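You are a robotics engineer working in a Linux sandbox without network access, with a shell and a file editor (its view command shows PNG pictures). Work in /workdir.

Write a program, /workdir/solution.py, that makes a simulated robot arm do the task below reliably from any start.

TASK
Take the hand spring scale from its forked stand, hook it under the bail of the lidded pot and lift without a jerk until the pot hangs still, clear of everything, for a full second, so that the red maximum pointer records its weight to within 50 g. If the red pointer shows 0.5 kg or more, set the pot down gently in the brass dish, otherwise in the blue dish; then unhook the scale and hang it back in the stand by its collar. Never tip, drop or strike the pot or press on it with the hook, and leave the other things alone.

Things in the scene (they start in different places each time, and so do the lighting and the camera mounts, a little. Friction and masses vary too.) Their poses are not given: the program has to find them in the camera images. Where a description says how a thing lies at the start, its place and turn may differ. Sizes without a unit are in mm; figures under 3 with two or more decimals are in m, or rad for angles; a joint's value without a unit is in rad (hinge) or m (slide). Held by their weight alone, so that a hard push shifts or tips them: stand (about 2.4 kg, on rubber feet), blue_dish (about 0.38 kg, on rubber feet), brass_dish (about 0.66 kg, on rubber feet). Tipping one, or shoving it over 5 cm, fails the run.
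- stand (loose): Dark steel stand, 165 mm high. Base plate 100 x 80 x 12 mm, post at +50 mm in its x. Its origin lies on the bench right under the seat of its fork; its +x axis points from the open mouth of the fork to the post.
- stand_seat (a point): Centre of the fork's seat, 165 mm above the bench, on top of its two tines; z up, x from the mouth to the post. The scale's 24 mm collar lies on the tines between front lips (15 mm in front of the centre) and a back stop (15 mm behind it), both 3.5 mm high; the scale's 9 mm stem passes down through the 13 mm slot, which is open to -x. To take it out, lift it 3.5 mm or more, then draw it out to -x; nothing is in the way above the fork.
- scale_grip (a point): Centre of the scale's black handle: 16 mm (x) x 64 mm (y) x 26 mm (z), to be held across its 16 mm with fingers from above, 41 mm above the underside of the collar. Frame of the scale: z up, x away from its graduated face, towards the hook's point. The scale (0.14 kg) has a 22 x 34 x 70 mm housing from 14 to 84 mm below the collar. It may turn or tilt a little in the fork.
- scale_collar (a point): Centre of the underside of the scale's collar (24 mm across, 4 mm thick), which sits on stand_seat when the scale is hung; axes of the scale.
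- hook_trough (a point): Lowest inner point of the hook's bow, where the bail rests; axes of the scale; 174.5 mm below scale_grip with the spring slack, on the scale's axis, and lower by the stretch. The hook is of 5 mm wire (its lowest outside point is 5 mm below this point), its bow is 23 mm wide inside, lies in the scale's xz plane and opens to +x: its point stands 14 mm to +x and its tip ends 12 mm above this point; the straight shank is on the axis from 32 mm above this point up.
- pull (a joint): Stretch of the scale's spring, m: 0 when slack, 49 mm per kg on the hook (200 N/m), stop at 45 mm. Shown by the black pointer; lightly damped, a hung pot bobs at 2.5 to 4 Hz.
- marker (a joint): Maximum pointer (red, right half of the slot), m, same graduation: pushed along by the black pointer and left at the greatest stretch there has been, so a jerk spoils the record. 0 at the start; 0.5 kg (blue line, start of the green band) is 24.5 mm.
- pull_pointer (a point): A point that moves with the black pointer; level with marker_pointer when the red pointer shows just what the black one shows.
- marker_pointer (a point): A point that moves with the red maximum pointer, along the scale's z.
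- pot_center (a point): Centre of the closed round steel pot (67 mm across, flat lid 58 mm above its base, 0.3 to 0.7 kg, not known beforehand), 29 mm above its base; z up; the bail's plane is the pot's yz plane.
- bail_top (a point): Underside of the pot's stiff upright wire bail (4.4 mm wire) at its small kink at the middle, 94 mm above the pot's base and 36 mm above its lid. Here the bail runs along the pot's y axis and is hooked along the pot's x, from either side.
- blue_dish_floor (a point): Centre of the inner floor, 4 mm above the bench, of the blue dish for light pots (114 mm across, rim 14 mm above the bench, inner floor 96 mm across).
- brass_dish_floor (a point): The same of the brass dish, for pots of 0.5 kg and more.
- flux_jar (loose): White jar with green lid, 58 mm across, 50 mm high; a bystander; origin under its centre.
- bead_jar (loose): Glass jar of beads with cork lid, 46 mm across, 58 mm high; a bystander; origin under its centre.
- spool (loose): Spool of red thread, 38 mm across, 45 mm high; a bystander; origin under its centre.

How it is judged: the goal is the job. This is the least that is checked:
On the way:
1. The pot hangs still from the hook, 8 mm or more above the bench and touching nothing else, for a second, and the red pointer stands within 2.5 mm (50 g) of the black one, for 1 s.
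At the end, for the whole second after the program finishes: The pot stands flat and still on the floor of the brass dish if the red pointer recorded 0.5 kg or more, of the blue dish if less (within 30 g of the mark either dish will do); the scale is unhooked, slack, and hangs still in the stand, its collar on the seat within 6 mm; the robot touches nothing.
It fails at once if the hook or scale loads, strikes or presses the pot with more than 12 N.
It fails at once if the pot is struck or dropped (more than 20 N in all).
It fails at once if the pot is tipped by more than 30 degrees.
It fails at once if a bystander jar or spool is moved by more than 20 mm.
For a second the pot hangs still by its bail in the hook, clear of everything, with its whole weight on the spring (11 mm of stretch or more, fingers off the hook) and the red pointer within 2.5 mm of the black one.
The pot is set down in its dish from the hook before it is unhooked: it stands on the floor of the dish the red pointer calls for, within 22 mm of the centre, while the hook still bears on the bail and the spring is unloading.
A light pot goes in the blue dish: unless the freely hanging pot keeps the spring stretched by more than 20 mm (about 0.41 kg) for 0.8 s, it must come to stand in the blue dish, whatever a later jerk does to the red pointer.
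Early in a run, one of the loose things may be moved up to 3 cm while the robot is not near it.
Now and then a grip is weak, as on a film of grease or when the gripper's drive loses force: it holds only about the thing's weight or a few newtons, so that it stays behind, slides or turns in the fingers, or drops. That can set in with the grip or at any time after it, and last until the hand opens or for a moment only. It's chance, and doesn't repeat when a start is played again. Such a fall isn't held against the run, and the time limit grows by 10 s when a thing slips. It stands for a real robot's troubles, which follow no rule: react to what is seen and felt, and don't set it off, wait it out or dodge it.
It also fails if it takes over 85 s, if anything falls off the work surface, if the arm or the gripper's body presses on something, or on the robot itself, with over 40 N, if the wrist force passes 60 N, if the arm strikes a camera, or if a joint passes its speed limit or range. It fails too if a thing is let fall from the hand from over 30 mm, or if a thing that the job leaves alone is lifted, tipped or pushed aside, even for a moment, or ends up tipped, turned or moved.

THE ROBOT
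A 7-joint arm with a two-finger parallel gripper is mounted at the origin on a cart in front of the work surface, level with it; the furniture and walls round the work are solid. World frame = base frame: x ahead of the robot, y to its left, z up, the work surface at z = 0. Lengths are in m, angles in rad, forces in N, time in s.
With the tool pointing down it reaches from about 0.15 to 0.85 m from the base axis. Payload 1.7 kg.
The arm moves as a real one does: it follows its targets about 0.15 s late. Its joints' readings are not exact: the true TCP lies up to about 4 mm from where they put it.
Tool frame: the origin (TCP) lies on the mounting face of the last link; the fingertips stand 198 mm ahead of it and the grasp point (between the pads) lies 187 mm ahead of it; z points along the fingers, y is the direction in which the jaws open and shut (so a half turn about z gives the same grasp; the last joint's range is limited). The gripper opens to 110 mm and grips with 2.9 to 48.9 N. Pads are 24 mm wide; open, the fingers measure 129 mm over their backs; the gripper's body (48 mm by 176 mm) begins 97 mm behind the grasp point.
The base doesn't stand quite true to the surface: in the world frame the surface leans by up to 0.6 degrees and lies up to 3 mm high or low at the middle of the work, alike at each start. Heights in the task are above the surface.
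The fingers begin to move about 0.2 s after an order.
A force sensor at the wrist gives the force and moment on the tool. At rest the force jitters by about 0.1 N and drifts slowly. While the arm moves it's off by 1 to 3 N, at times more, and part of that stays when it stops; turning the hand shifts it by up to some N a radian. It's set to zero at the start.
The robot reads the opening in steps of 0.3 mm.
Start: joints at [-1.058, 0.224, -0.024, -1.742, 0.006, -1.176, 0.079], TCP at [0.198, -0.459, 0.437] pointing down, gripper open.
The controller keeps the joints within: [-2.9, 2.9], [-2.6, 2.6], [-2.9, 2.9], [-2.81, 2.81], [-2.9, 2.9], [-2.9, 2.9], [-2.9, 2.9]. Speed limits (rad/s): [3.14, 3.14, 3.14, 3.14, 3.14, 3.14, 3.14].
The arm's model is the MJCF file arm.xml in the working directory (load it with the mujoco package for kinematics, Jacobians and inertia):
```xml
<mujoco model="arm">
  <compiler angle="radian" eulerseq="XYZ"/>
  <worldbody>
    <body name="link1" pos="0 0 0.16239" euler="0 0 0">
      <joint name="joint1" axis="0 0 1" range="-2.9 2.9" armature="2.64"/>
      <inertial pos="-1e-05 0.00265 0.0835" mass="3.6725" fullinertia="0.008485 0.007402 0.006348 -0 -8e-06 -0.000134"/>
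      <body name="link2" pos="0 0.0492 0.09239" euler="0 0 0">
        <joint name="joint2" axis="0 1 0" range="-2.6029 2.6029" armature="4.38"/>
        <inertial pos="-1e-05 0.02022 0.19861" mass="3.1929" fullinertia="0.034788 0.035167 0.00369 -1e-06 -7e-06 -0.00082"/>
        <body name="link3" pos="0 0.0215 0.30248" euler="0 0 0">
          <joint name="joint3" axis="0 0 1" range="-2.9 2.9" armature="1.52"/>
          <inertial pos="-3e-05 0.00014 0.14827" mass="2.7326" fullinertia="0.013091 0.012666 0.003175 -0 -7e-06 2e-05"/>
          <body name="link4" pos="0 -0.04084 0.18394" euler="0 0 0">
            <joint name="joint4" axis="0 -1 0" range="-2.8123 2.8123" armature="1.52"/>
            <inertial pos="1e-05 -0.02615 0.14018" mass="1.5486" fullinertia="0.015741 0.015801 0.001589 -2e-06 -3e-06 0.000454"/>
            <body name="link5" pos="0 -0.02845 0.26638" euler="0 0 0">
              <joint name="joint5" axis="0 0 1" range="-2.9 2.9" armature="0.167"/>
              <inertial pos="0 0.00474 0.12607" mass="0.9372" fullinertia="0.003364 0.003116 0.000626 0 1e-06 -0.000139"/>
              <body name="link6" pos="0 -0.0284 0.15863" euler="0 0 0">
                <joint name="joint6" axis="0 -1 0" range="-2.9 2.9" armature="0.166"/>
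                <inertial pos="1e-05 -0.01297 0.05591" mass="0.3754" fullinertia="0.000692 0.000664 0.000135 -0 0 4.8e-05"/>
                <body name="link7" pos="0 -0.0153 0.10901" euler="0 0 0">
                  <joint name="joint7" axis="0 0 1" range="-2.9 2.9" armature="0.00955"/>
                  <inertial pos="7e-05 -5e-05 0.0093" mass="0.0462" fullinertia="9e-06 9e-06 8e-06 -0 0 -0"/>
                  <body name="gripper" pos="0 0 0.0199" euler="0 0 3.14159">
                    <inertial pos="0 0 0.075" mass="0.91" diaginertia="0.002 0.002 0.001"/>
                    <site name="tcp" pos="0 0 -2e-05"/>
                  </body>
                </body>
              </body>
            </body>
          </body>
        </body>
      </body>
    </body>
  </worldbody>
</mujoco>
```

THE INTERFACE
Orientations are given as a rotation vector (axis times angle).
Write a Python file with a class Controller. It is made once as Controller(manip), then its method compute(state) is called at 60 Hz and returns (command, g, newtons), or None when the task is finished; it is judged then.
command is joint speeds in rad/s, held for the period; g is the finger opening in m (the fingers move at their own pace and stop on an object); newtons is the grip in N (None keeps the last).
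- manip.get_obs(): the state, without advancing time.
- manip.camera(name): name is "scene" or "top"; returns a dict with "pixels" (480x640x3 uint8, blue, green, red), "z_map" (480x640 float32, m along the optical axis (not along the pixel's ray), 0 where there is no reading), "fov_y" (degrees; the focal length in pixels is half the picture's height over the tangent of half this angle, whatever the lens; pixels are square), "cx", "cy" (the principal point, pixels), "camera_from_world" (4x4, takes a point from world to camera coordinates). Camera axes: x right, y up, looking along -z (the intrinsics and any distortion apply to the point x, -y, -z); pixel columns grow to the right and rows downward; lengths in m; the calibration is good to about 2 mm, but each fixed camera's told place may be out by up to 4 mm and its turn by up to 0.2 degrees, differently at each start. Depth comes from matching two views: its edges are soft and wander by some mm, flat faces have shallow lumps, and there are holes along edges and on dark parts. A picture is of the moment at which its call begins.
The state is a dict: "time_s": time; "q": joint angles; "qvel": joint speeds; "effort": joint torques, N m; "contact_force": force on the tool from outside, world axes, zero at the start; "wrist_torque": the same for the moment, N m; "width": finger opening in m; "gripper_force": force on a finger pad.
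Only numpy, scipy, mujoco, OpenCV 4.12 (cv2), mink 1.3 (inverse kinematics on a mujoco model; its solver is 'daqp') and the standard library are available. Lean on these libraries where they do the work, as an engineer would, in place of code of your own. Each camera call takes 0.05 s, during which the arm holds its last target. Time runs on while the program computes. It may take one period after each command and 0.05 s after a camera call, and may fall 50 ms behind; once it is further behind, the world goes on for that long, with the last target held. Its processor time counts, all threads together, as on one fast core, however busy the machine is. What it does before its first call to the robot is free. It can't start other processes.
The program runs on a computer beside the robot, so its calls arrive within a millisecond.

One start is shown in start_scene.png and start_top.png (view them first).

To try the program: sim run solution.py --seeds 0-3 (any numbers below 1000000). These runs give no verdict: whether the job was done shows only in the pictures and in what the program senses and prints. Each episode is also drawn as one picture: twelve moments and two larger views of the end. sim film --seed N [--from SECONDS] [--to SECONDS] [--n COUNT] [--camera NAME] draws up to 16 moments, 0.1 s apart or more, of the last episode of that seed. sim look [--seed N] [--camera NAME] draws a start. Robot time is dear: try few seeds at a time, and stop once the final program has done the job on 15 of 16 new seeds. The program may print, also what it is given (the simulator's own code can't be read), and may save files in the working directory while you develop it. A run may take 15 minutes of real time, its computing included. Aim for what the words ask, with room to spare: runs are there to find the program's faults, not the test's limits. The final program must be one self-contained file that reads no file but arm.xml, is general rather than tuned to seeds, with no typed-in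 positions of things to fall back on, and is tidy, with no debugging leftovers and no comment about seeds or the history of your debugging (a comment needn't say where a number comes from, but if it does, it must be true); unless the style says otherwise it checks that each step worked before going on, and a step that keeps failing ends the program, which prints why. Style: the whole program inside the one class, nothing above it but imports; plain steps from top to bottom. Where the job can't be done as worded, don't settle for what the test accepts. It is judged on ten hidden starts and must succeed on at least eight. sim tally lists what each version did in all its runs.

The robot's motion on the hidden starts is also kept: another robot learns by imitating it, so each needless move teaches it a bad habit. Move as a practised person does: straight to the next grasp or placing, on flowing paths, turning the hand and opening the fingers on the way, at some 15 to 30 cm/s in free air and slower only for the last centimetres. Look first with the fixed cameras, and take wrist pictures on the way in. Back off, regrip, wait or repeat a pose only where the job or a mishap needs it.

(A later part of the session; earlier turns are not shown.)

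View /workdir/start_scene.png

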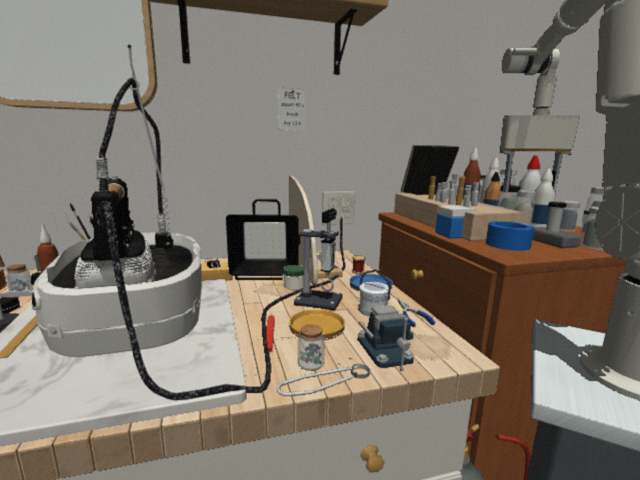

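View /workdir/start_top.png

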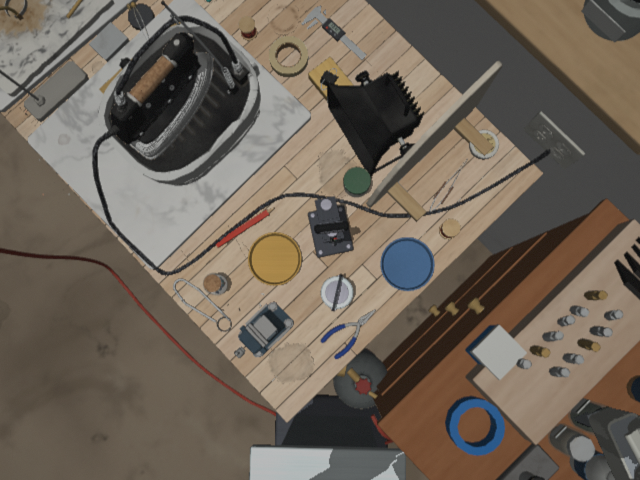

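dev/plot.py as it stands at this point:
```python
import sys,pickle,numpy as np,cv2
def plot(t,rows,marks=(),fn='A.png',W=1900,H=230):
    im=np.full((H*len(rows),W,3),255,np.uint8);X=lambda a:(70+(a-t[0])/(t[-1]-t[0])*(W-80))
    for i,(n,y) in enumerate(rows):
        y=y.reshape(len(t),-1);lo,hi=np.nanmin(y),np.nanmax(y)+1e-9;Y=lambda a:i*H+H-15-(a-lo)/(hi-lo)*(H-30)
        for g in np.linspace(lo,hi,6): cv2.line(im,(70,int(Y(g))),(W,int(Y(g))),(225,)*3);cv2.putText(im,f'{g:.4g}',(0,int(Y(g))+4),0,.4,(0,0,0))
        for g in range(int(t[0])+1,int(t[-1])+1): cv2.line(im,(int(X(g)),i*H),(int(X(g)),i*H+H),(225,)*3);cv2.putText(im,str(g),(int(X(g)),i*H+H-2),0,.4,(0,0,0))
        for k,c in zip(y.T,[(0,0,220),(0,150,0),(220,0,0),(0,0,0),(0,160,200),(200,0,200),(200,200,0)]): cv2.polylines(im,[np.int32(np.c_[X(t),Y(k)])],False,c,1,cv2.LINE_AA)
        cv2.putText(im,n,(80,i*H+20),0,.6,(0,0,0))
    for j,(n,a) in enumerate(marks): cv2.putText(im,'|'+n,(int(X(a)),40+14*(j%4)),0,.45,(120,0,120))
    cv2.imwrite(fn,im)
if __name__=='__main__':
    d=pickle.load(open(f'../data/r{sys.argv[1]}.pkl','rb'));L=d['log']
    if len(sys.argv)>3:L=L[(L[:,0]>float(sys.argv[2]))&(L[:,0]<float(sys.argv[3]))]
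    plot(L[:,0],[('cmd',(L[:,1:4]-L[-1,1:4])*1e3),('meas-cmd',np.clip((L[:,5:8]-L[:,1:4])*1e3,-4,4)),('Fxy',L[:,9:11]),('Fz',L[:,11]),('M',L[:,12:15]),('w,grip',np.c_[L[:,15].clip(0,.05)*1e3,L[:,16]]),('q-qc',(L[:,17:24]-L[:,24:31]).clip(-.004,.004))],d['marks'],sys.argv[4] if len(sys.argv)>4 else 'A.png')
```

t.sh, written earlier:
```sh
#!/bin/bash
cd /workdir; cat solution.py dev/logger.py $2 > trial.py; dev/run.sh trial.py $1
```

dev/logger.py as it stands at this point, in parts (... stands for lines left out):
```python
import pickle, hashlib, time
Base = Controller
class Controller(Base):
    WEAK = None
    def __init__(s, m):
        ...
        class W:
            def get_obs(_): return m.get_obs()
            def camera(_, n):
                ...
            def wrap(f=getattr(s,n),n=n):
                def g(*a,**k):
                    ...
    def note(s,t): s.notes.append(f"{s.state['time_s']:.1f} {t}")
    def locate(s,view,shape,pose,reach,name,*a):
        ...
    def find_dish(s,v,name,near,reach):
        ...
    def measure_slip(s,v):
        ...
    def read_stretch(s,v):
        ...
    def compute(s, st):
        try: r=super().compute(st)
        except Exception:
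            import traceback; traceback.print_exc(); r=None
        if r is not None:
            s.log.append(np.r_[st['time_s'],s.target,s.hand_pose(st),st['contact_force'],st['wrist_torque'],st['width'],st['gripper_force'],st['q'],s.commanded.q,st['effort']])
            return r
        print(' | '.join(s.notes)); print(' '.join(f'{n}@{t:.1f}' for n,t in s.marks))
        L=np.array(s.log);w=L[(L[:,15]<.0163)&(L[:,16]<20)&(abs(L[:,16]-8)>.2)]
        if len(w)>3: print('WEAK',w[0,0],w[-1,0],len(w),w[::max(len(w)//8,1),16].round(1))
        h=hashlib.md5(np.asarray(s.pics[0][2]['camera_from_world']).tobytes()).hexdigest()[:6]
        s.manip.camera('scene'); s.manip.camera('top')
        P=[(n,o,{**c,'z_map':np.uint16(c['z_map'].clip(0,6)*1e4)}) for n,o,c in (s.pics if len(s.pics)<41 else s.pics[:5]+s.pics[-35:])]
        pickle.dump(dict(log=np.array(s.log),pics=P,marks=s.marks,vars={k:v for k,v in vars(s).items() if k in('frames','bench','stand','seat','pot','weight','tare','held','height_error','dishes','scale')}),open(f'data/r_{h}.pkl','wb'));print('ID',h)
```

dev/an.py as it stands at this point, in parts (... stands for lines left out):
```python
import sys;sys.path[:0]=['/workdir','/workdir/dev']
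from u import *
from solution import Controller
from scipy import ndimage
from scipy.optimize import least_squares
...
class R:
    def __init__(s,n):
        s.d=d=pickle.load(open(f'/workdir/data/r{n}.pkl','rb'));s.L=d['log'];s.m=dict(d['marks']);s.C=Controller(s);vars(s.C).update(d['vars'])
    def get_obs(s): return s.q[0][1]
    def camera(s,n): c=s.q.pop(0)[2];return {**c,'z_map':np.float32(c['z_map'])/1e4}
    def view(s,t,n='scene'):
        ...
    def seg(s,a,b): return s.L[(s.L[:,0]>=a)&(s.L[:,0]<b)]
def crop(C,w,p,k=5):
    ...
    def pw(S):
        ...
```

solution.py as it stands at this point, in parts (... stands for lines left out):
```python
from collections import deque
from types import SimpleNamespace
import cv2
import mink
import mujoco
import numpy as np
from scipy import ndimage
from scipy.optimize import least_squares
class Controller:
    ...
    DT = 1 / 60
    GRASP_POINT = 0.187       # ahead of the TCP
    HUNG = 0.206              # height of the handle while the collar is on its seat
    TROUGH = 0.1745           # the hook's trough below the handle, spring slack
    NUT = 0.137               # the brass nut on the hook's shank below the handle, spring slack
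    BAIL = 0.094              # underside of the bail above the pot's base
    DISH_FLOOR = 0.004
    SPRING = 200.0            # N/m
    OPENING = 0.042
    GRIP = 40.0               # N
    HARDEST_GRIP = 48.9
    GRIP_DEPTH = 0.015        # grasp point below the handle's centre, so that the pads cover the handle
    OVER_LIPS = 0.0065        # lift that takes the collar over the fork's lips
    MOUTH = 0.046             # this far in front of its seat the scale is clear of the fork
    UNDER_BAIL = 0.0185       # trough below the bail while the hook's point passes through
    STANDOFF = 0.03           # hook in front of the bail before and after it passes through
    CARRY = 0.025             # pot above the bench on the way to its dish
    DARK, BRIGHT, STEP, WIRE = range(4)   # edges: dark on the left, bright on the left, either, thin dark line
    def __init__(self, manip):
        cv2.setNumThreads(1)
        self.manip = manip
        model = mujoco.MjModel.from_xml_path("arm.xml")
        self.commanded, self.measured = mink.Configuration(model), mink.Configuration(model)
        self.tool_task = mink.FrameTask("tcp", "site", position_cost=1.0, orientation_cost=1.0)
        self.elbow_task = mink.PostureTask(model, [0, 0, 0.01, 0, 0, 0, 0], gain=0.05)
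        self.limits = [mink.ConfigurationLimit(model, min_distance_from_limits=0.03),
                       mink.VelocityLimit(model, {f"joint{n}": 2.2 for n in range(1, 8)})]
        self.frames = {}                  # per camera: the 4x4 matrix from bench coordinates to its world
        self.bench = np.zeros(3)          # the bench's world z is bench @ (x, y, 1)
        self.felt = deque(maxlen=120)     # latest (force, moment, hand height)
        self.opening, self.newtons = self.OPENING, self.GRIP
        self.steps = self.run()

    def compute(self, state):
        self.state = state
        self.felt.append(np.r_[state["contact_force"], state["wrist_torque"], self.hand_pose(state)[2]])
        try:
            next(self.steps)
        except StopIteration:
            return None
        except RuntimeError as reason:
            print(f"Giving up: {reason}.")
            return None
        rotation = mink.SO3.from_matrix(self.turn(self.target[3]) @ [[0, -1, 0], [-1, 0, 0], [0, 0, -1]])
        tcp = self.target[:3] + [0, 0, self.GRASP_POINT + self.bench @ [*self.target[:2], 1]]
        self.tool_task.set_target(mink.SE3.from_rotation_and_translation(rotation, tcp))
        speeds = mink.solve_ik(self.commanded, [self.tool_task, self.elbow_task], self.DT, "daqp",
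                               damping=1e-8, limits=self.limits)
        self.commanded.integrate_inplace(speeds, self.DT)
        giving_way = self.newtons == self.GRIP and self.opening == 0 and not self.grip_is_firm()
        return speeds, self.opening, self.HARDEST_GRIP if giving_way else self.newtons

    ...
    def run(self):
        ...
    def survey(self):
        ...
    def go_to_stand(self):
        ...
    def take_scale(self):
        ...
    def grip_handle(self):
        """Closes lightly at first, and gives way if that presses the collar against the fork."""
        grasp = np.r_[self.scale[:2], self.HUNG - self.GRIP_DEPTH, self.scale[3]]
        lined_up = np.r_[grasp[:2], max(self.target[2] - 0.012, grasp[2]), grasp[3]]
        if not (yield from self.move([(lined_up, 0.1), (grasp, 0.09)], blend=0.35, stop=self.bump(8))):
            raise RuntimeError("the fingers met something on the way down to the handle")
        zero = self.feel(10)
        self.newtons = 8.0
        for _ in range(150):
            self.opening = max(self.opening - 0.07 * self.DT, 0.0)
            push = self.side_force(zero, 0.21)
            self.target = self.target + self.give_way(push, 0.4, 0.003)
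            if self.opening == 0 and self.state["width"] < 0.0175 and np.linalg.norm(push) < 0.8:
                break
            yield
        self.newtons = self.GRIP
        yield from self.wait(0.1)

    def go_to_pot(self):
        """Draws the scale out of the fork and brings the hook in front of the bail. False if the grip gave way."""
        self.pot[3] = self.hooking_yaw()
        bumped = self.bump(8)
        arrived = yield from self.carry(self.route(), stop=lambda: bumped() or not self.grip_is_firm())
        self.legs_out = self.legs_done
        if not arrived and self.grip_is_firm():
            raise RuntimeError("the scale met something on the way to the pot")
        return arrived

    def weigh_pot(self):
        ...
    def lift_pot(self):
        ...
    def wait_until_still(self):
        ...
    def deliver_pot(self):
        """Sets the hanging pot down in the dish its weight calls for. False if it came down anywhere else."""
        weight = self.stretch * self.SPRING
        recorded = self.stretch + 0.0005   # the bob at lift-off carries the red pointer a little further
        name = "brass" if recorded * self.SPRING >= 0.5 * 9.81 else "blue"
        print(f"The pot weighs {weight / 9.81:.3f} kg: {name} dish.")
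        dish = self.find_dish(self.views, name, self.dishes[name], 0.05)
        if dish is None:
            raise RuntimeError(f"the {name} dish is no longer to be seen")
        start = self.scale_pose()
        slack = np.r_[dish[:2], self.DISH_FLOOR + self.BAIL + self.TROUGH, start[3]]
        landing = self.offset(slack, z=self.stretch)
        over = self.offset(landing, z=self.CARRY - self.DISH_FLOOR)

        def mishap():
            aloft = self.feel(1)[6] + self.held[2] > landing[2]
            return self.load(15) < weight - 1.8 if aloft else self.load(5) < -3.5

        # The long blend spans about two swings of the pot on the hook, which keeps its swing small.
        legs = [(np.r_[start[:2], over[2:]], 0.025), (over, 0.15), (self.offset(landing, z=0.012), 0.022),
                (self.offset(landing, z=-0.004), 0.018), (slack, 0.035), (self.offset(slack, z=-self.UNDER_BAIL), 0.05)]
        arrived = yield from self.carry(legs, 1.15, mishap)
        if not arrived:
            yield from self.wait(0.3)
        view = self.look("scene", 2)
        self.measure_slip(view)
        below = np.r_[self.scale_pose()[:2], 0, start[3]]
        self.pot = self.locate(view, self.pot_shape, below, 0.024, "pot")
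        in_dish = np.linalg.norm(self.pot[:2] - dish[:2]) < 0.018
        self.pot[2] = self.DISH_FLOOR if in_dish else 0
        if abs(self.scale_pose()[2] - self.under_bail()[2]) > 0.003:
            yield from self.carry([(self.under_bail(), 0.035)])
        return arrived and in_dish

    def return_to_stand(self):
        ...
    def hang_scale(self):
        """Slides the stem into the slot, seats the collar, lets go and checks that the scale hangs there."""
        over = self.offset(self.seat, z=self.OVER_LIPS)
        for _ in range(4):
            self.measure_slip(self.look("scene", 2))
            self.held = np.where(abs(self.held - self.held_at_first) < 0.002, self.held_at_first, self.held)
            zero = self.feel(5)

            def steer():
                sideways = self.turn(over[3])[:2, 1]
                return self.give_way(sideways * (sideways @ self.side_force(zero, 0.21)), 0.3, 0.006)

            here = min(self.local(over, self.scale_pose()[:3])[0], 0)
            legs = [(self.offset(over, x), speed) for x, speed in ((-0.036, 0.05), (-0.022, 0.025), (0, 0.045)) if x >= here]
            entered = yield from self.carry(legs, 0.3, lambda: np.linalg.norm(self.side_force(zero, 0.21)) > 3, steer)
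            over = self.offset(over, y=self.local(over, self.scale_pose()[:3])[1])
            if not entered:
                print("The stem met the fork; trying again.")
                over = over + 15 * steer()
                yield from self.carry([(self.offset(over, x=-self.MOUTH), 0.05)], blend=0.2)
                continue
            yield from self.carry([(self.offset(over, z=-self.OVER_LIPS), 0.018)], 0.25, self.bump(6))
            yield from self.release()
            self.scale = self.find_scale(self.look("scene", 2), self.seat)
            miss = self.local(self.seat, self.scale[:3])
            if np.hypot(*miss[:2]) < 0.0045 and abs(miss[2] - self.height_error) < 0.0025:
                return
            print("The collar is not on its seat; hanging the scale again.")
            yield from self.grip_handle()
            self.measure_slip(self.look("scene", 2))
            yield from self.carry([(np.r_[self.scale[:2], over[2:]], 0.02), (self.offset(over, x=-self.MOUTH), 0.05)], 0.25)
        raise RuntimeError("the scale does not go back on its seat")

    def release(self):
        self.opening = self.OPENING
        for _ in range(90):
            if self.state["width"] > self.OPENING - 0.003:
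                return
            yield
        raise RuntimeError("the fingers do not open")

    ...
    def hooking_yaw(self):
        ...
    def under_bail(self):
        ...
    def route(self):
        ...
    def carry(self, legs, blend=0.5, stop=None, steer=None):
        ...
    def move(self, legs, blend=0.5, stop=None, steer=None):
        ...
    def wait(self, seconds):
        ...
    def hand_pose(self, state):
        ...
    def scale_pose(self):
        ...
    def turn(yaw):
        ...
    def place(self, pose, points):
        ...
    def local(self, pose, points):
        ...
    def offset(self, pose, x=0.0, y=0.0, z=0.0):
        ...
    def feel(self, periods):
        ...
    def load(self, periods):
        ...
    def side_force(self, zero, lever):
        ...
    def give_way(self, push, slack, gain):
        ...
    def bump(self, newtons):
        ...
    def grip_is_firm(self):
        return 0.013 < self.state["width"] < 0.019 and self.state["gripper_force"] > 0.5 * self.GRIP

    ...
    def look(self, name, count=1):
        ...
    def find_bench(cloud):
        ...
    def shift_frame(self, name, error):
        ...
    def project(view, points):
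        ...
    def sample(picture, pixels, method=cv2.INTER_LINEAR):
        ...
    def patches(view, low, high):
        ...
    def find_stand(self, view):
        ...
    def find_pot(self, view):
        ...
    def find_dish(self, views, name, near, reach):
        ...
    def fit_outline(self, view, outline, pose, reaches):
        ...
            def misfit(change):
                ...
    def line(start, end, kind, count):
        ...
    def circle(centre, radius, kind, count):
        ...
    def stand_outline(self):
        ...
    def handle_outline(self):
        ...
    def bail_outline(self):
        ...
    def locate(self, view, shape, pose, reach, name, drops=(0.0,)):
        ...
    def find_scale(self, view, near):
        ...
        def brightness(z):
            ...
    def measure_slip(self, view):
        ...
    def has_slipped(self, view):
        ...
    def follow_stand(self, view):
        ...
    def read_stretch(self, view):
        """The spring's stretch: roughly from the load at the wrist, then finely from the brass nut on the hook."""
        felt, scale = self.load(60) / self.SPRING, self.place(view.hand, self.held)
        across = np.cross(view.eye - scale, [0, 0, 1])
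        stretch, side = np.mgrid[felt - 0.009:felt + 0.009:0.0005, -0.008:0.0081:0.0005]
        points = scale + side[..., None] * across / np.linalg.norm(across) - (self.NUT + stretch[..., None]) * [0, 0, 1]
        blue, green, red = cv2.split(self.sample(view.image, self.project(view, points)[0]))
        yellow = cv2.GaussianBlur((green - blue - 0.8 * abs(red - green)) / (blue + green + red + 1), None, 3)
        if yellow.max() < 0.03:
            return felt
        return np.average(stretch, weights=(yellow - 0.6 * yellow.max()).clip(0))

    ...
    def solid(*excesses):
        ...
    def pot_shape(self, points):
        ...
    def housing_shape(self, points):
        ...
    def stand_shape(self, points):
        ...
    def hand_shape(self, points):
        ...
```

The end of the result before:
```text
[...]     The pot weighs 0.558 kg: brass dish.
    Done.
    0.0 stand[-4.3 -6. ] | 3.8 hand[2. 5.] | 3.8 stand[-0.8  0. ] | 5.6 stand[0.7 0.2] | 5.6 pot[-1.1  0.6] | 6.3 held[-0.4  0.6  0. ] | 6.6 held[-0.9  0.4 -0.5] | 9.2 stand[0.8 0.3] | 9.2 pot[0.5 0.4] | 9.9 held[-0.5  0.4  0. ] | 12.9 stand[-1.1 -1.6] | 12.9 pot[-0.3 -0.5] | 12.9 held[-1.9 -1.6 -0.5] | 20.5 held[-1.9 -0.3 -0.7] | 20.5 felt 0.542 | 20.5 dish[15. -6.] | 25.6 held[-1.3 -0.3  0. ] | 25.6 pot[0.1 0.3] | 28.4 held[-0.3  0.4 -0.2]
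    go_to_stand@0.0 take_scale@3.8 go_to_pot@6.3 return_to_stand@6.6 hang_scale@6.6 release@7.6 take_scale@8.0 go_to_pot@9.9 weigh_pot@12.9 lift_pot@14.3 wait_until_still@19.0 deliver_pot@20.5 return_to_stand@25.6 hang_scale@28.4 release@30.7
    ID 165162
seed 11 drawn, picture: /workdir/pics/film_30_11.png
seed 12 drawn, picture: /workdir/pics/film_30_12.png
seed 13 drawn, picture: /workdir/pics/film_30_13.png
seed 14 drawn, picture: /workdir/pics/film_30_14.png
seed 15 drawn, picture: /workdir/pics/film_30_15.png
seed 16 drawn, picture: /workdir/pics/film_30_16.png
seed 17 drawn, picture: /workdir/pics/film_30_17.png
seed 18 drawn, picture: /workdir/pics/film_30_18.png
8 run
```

```bash
cd /workdir; python3 dev/an.py 11 12 13 14 15 16 17 18; cd dev; python3 plot.py 18 4.5 11 B.png;  python3 plot.py 13 8 31 C.png
```

View /workdir/dev/A.png

View /workdir/dev/B.png

View /workdir/dev/C.png

```text
Traceback (most recent call last):
  File "/workdir/dev/an.py", line 29, in <module>
    print(n,round(C.weight*1e3),C.tare[2].round(2),pw(U),pw(D),'clear',(H[:,7].mean()*1e3-pw(U)[1]-pw(U)[2]*.04905).round(1),'M',H[:,12:14].std(0)*1e3,(np.linalg.norm(ndimage.uniform_filter1d(H[:,12:14],6,axis=0).std(0))*1e3).round(1),H[:,11].std().round(2))
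                  ^^^^^^^^
AttributeError: 'Controller' object has no attribute 'weight'. Did you mean: 'weigh_pot'?
```

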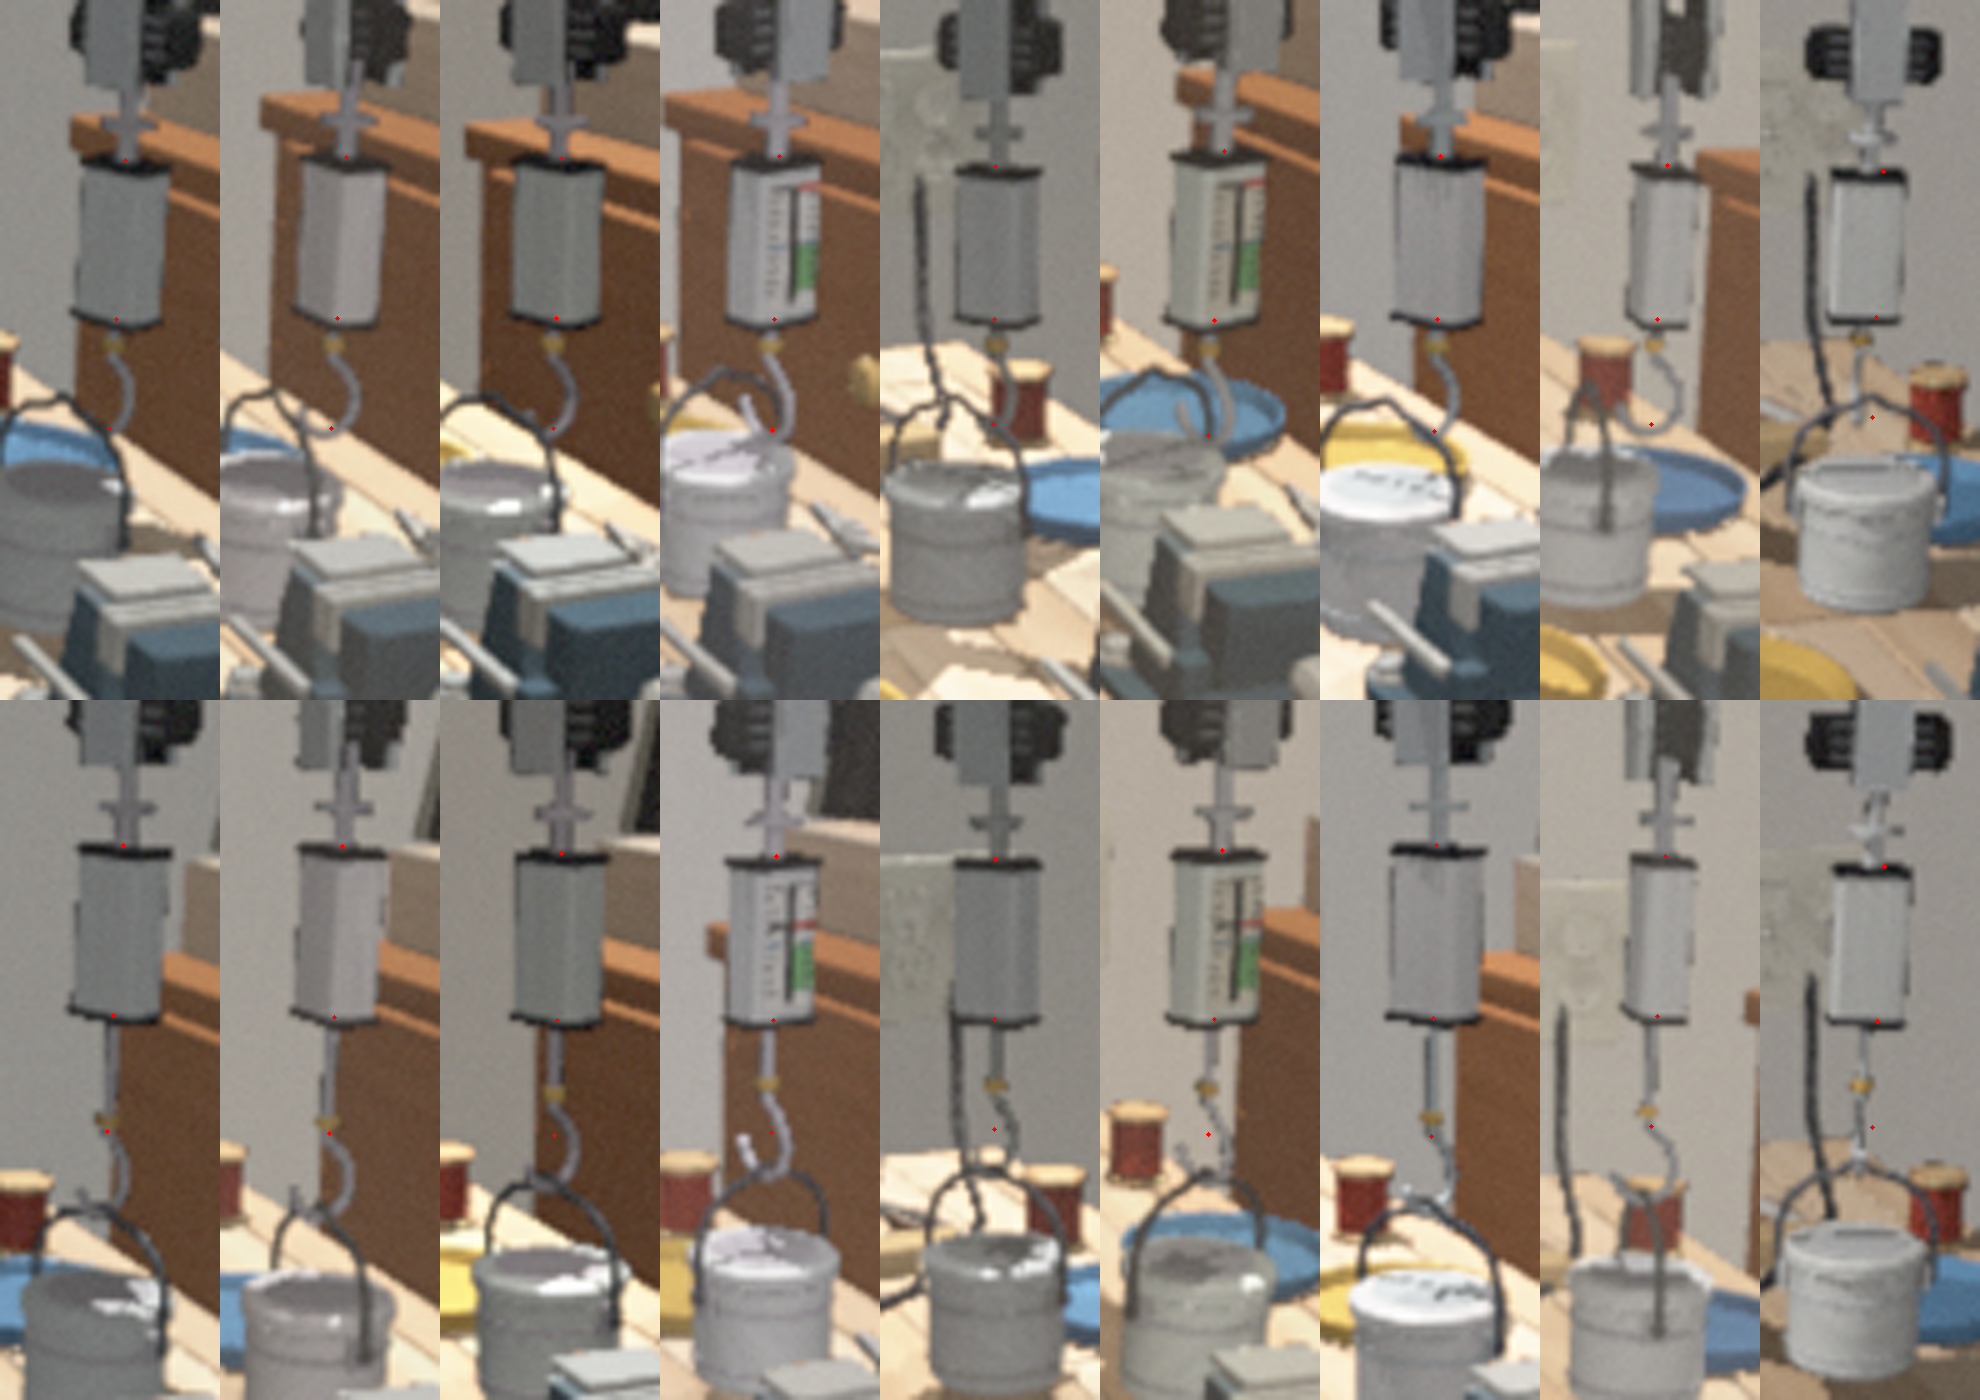

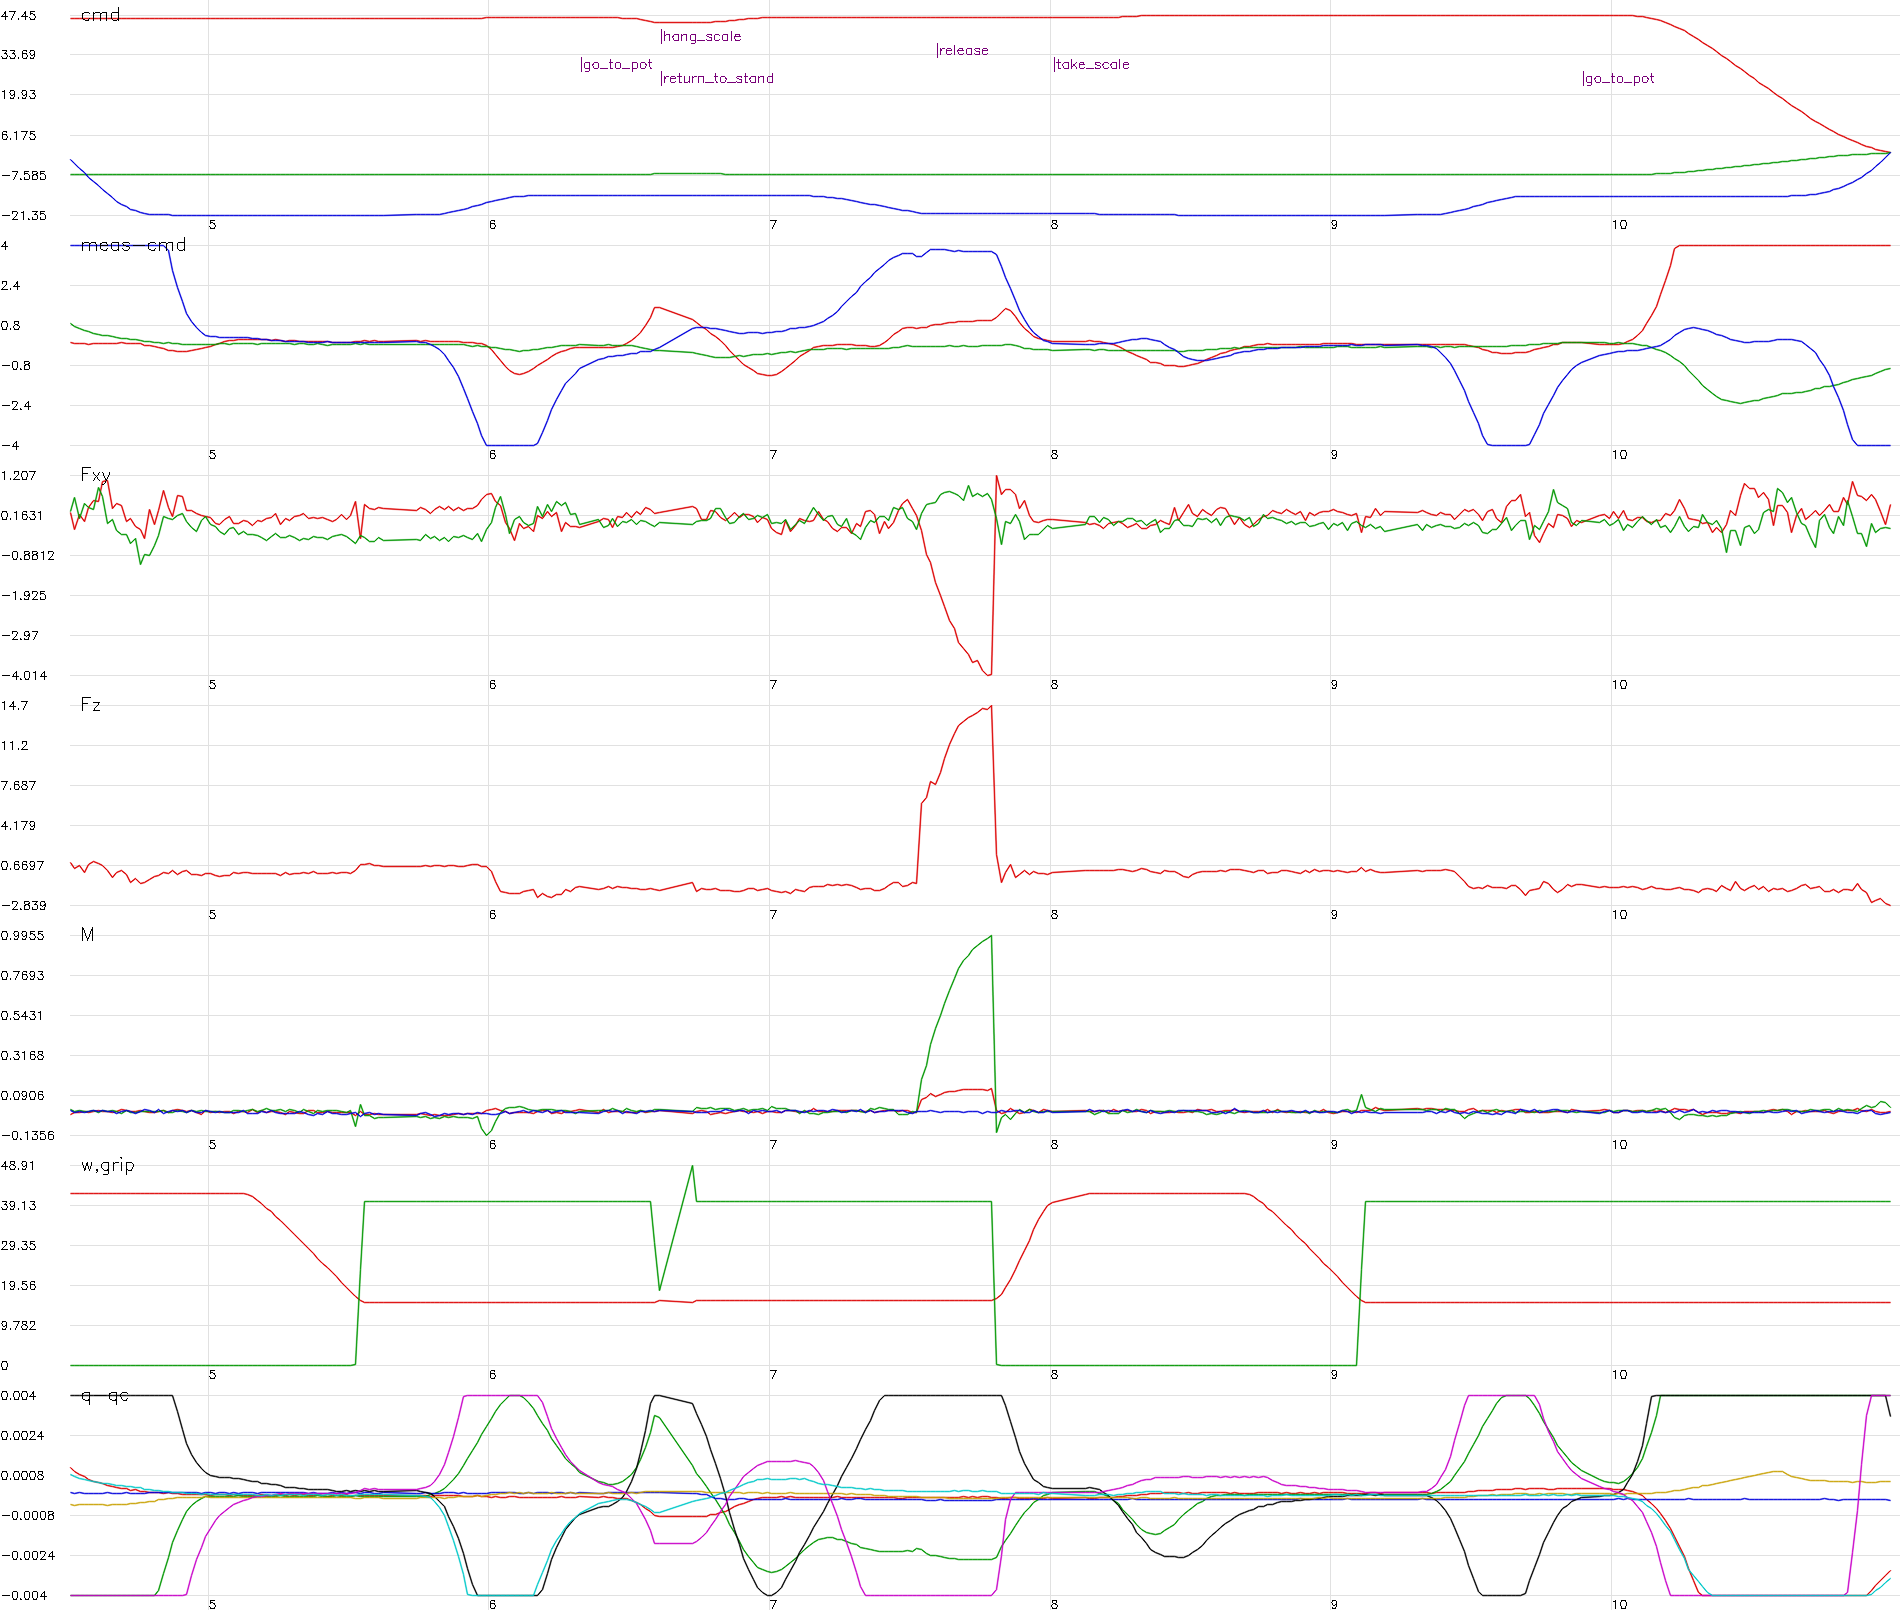

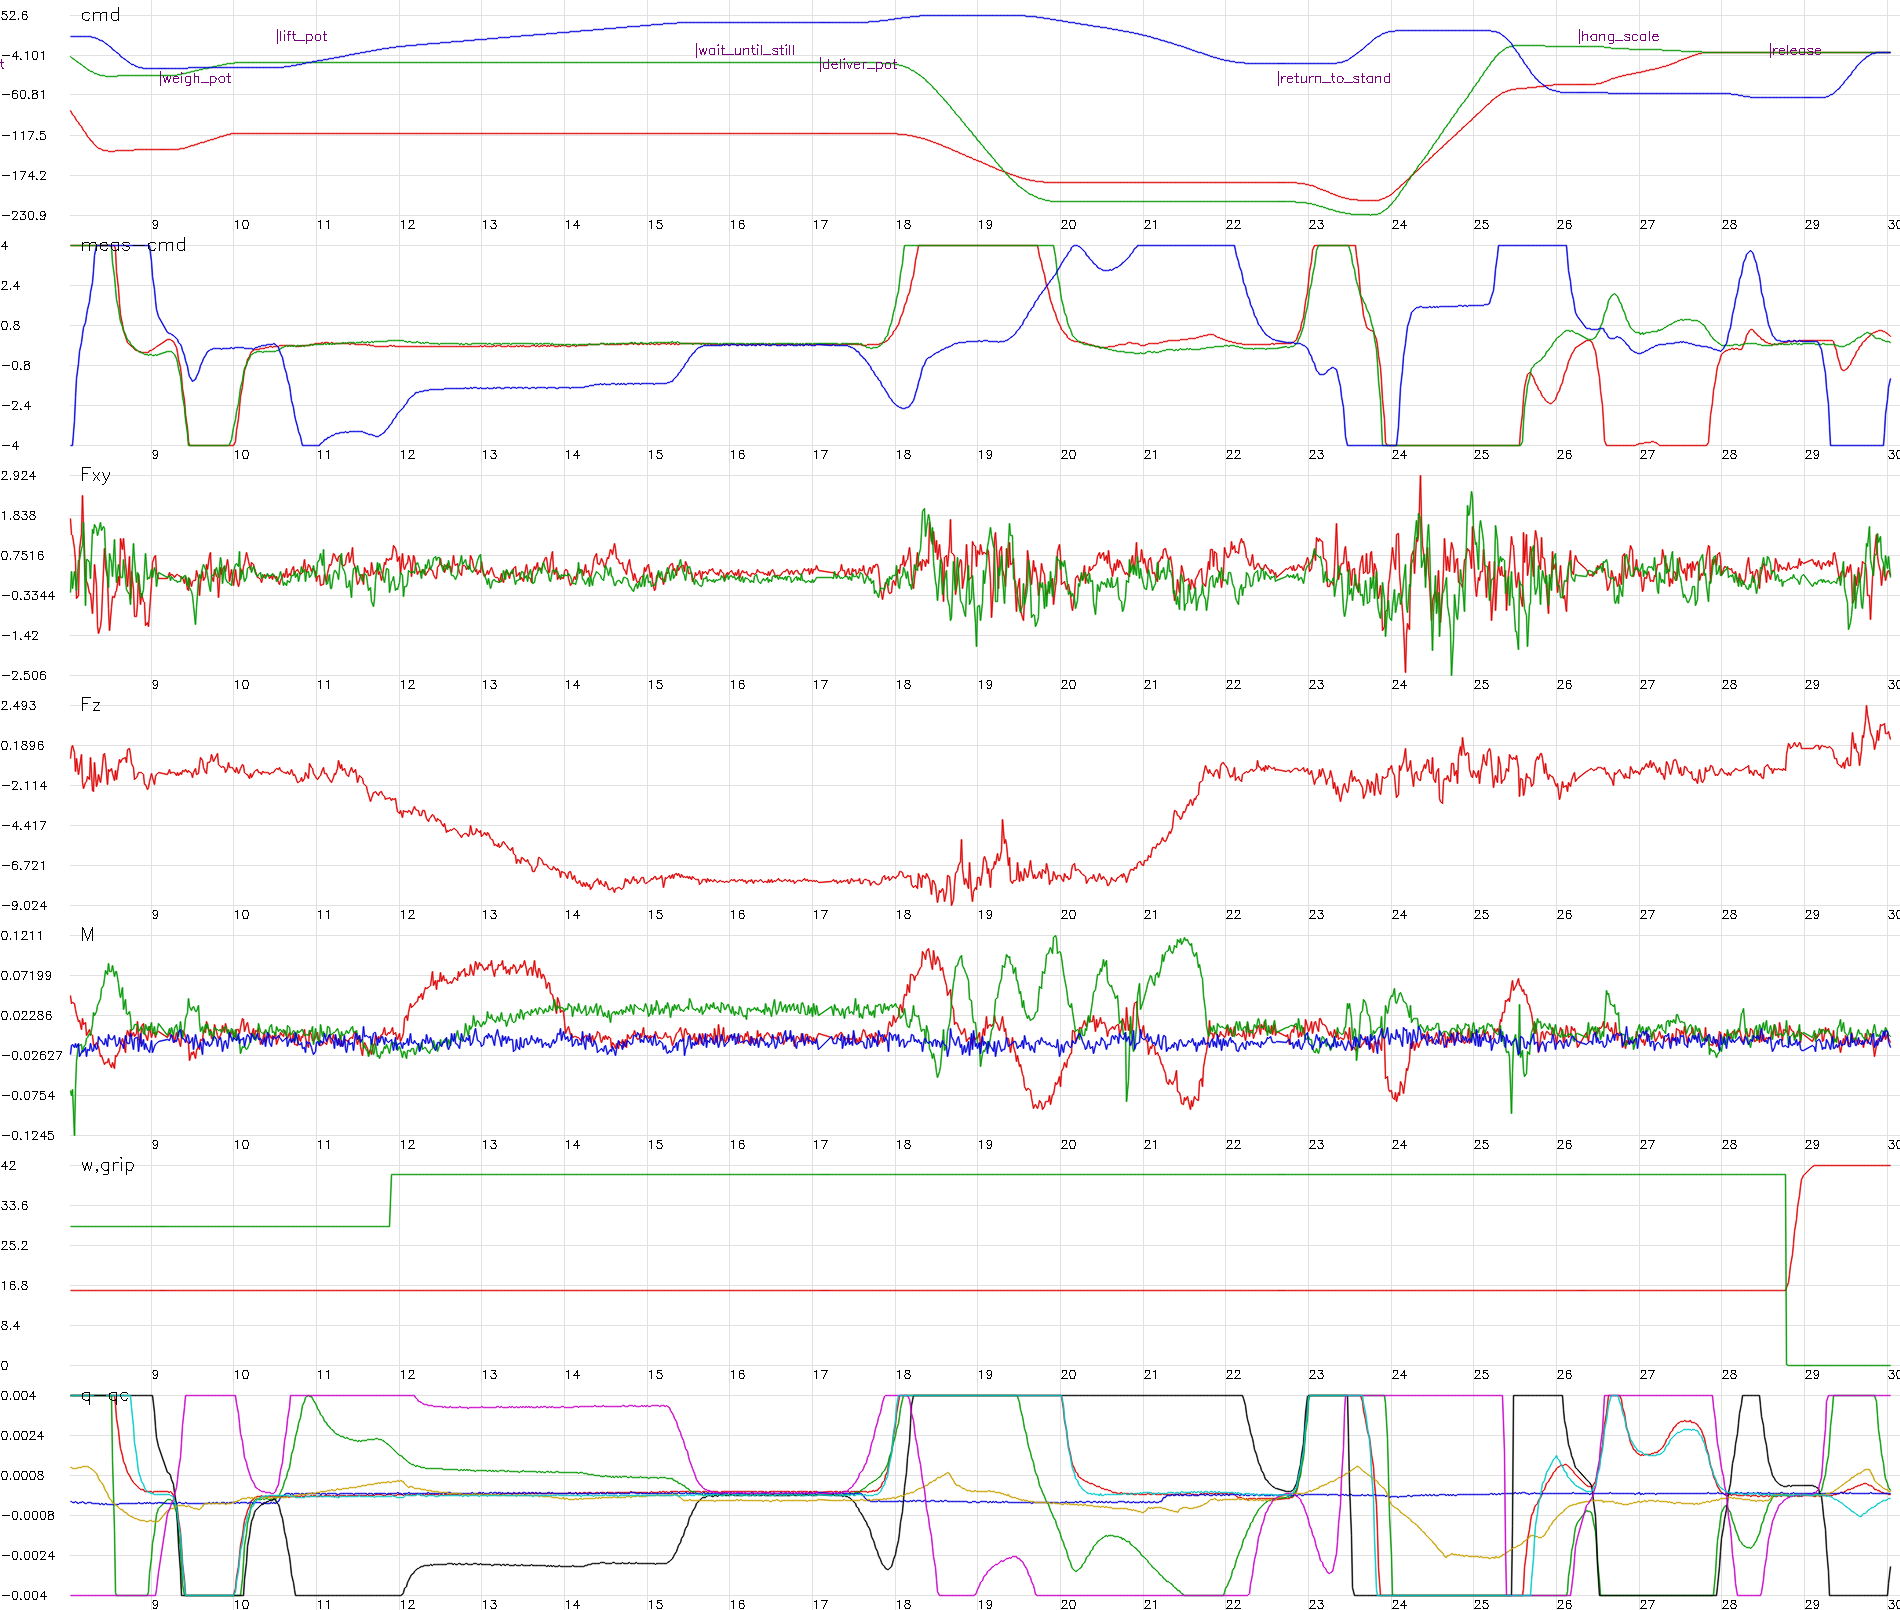

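```bash
cd /workdir; python3 - <<'E'
s=open('solution.py').read()
def rep(a,b):
    global s
    assert s.count(a)==1,(s.count(a),a); s=s.replace(a,b)
rep("""        giving_way = self.newtons == self.GRIP and self.opening == 0 and not self.grip_is_firm()
        return speeds, self.opening, self.HARDEST_GRIP if giving_way else self.newtons
""","""        if self.holding and not self.grip_is_firm():
            self.newtons = self.HARDEST_GRIP
        return speeds, self.opening, self.newtons
""")
rep("self.opening, self.newtons = self.OPENING, self.GRIP","self.opening, self.newtons, self.holding = self.OPENING, self.GRIP, False")
rep("""        self.newtons = self.GRIP
        yield from self.wait(0.1)
""","""        self.newtons = self.GRIP
        yield from self.wait(0.15)
        self.holding = True
""")
rep("""        self.opening = self.OPENING
""","""        self.opening, self.holding = self.OPENING, False
""")
rep("> 0.5 * self.GRIP","> 0.92 * self.newtons")
rep("""            raise RuntimeError("the scale met something on the way to the pot")
""","""            raise RuntimeError("the scale met something on the way to the pot")
        if not arrived:
            yield from self.wait(0.2)
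""")
rep("""            yield from self.carry([(self.offset(over, z=-self.OVER_LIPS), 0.018)], 0.25, self.bump(6))
""","""            if not (yield from self.carry([(self.offset(over, z=-self.OVER_LIPS), 0.018)], 0.25, self.bump(3))):
                self.target[2] = self.feel(1)[6]
""")
rep("""        felt, scale = self.load(60) / self.SPRING, self.place(view.hand, self.held)
""","""        felt = self.load(60) / self.SPRING
        scale = self.place(view.hand, self.held) + [0, 0, self.height_error]
""")
rep("""        def mishap():
            aloft = self.feel(1)[6] + self.held[2] > landing[2]
            return self.load(15) < weight - 1.8 if aloft else self.load(5) < -3.5
""","""        hanging = self.load(60)

        def mishap():
            if self.feel(1)[6] + self.held[2] < landing[2] + 0.003:
                return self.load(5) < -3.5
            unloaded = hanging - self.load(18) > (2.0 if self.grip_is_firm() else 0.8)
            return unloaded or np.linalg.norm(self.side_force(self.tare, 0.37)) > 1.2
""")
rep("""self.DISH_FLOOR)

        hanging""","""self.DISH_FLOOR)
        hanging""")
rep("""        weight = self.stretch * self.SPRING
        recorded = self.stretch + 0.0005   # the bob at lift-off carries the red pointer a little further
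        name = "brass" if recorded * self.SPRING >= 0.5 * 9.81 else "blue"
        print(f"The pot weighs {weight / 9.81:.3f} kg""","""        mass = self.stretch * self.SPRING / 9.81
        recorded = mass + 0.01   # the bob at lift-off carries the red pointer a little further
        name = "brass" if recorded >= 0.5 else "blue"
        print(f"The pot weighs {mass:.3f} kg""")
open('solution.py','w').write(s)
E
sed -i "s/'weight','tare'/'stretch','tare'/; s/L\[:,16\]<20/L[:,16]<38/" dev/logger.py
sed -i "s/vars(s.C).update(d\['vars'\])/vars(s.C).update(d['vars']);s.C.weight=d['vars'].get('stretch',.025)*200\/9.81/" dev/an.py
mk(){ cat > dev/f_$1.py <<E

Logged = Controller
class Controller(Logged):
    on=None
    def compute(s, st):
        t=dict(s.marks).get('$2')
        if s.on is None and t is not None and st['time_s']>t+$3: s.on=True
        if s.on and s.opening>.03: s.on=False
        if s.on and $4: st={**st,'gripper_force':s.newtons}
        r=super().compute(st)
        return (r[0],r[1],2.9) if r and s.on else r
E
}
mk a weigh_pot 0 True; mk b go_to_pot 1.7 False; mk c deliver_pot 1.3 False
cat > dev/f_d.py <<'E'

Logged = Controller
class Controller(Logged):
    def return_to_stand(s):
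        s.seat=s.offset(s.seat,y=.0045)
        yield from Logged.return_to_stand(s)
E
dev/t.sh 12 dev/f_a.py; dev/t.sh 0 dev/f_b.py; dev/t.sh 14 dev/f_c.py; dev/t.sh 1 dev/f_d.py
```

```text
seed 12: ran (50.43 s, 0.07 s of it while the program computed)
  peaks (forces smoothed over 0.04 s; joint_speed as a share of its limit): {'wrist_N': 8.19, 'joint_speed': 0.4}
  printed:
    The grip gave way; taking the scale afresh.
    The pot weighs 0.673 kg: brass dish.
    Done.
    0.0 stand[-2.4 -4.8] | 3.8 hand[1.3 4.5] | 3.8 stand[0.8 0.2] | 5.6 stand[-0.1  0.1] | 5.6 pot[-0.6 -0.4] | 6.3 held[-0.8 -0.7  0.3] | 9.4 stand[ 0.1 -1. ] | 9.4 pot[0.3 0. ] | 9.4 held[-0.7 -1.6 -1.8] | 15.3 held[ -0.3  -1.1 -15. ] | 20.1 held[  1.1  -1.  -18.3] | 24.3 stand[-0.   0.5] | 24.3 pot[ 0.1 -0.4] | 25.0 held[-0.   0.3  0.3] | 28.1 stand[ 0.3 -1.3] | 28.1 pot[-0.1 -0.5] | 28.1 held[-0.9 -0.5 -1.2] | 36.2 held[-0.8 -0.6 -1. ] | 36.2 felt 0.696 | 36.2 dish[ 0. -3.] | 41.7 held[-1.1 -0.8 -1.5] | 41.7 pot[-1.3 -0.4] | 45.3 held[-0.  -0.2 -0.3]
    go_to_stand@0.0 take_scale@3.8 go_to_pot@6.3 weigh_pot@9.4 lift_pot@10.8 return_to_stand@17.2 hang_scale@20.1 release@22.4 take_scale@22.9 go_to_pot@25.0 weigh_pot@28.1 lift_pot@29.5 wait_until_still@34.8 deliver_pot@36.2 return_to_stand@41.7 hang_scale@45.3 release@47.5
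    WEAK 5.5 47.7667 5 [25.6  2.9  0.  25.4  0. ]
    ID e13b9e
seed 12 drawn, picture: /workdir/pics/film_31_12.png
1 run
seed 0: ran (39.08 s, 0.07 s of it while the program computed)
  peaks (forces smoothed over 0.04 s; joint_speed as a share of its limit): {'wrist_N': 4.96, 'joint_speed': 0.44}
  printed:
    The grip gave way; taking the scale afresh.
    The grip is weak; gripping again.
    The pot weighs 0.350 kg: blue dish.
    Done.
    0.0 stand[-7.8 -5.4] | 3.5 hand[4.7 1.1] | 3.5 stand[0.  0.2] | 5.3 stand[-0.1 -0.1] | 5.3 pot[10.  16.3] | 6.0 held[-0.7  0.2 -0.2] | 7.9 held[-1.5 -1.7 -0.5] | 9.3 held[-1.3 -0.8 -0.2] | 13.3 stand[-0.  0.] | 13.3 pot[-0.5 -0.9] | 16.1 stand[-0.1 -0.3] | 16.1 pot[0.2 0.4] | 16.8 held[ 0.9 -0.1 -0.5] | 19.5 stand[ 0.3 -0.5] | 19.5 pot[-0.4 -0.2] | 19.5 held[-1.4  0.1 -0.5] | 26.1 held[-0.6 -0.5 -0.7] | 26.1 felt 0.345 | 26.1 dish[-3.  0.] | 31.0 held[-1.2  0.4  0. ] | 31.0 pot[-0.2  0.4] | 33.9 held[-0.1 -0.2 -0.2]
    go_to_stand@0.0 take_scale@3.5 go_to_pot@6.0 return_to_stand@7.9 hang_scale@9.3 release@11.6 take_scale@12.0 release@14.5 go_to_pot@16.8 weigh_pot@19.5 lift_pot@20.9 wait_until_still@24.6 deliver_pot@26.1 return_to_stand@31.0 hang_scale@33.9 release@36.2
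    WEAK 5.175 36.4083 237 [23.5  2.9  2.9  2.9  2.9  2.9  2.9  2.9  8.3]
    ID 005c3e
seed 0 drawn, picture: /workdir/pics/film_32_0.png
1 run
seed 14: ran (20.97 s, 0.06 s of it while the program computed)
  peaks (forces smoothed over 0.04 s; joint_speed as a share of its limit): {'wrist_N': 8.04, 'joint_speed': 0.5}
  printed:
    The pot weighs 0.649 kg: brass dish.
    Giving up: the scale has dropped out of the fingers.
    0.0 stand[ 1.1 -5.3] | 3.8 hand[-0.9  7.1] | 3.8 stand[0.3 0. ] | 5.6 stand[-0.4  0.1] | 5.6 pot[0.6 1.2] | 6.3 held[ 0.8  0.5 -0.5] | 9.5 stand[ 0.9 -0.7] | 9.5 pot[0.2 0.2] | 9.5 held[ 1.3 -2.3 -1.5] | 17.7 held[ 0.3  0.6 -1.5] | 17.7 felt 0.670 | 17.7 dish[  9. -21.]
    go_to_stand@0.0 take_scale@3.8 go_to_pot@6.3 weigh_pot@9.5 lift_pot@10.9 wait_until_still@16.2 deliver_pot@17.7
    WEAK 5.5083 19.4583 27 [27.6  2.9  2.9  2.8  0.   0.   0.   0.   0. ]
    ID 622675
seed 14 drawn, picture: /workdir/pics/film_33_14.png
1 run
seed 1: ran (33.98 s, 0.06 s of it while the program computed)
  peaks (forces smoothed over 0.04 s; joint_speed as a share of its limit): {'wrist_N': 6.99, 'joint_speed': 0.34}
  printed:
    The pot weighs 0.561 kg: brass dish.
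    The stem met the fork; trying again.
    The stem met the fork; trying again.
    Done.
    0.0 stand[ 2.7 -6.5] | 3.7 hand[-1.5  5.2] | 3.7 stand[ 0.5 -0.2] | 5.5 stand[ 0.1 -0. ] | 5.5 pot[ -6.5 -16.7] | 6.2 held[-1.3  0.7  0.5] | 9.2 stand[ 1.1 -0.9] | 9.2 pot[-0.8 -0.8] | 9.2 held[ 0.7 -2.2 -0.7] | 16.8 held[ 0.7 -1.4 -0.7] | 16.8 felt 0.587 | 16.8 dish[ 3. -6.] | 21.9 held[ 1.  -1.1 -0. ] | 21.9 pot[-1.1  0.3] | 24.6 held[-0.5 -0.3  0.2] | 26.7 held[-0.7 -0.5  0.2] | 28.8 held[-1.1 -0.7  0.2]
    go_to_stand@0.0 take_scale@3.7 go_to_pot@6.2 weigh_pot@9.2 lift_pot@10.6 wait_until_still@15.3 deliver_pot@16.8 return_to_stand@21.9 hang_scale@24.6 release@31.1
    ID aa5b87
seed 1 drawn, picture: /workdir/pics/film_34_1.png
1 run
```

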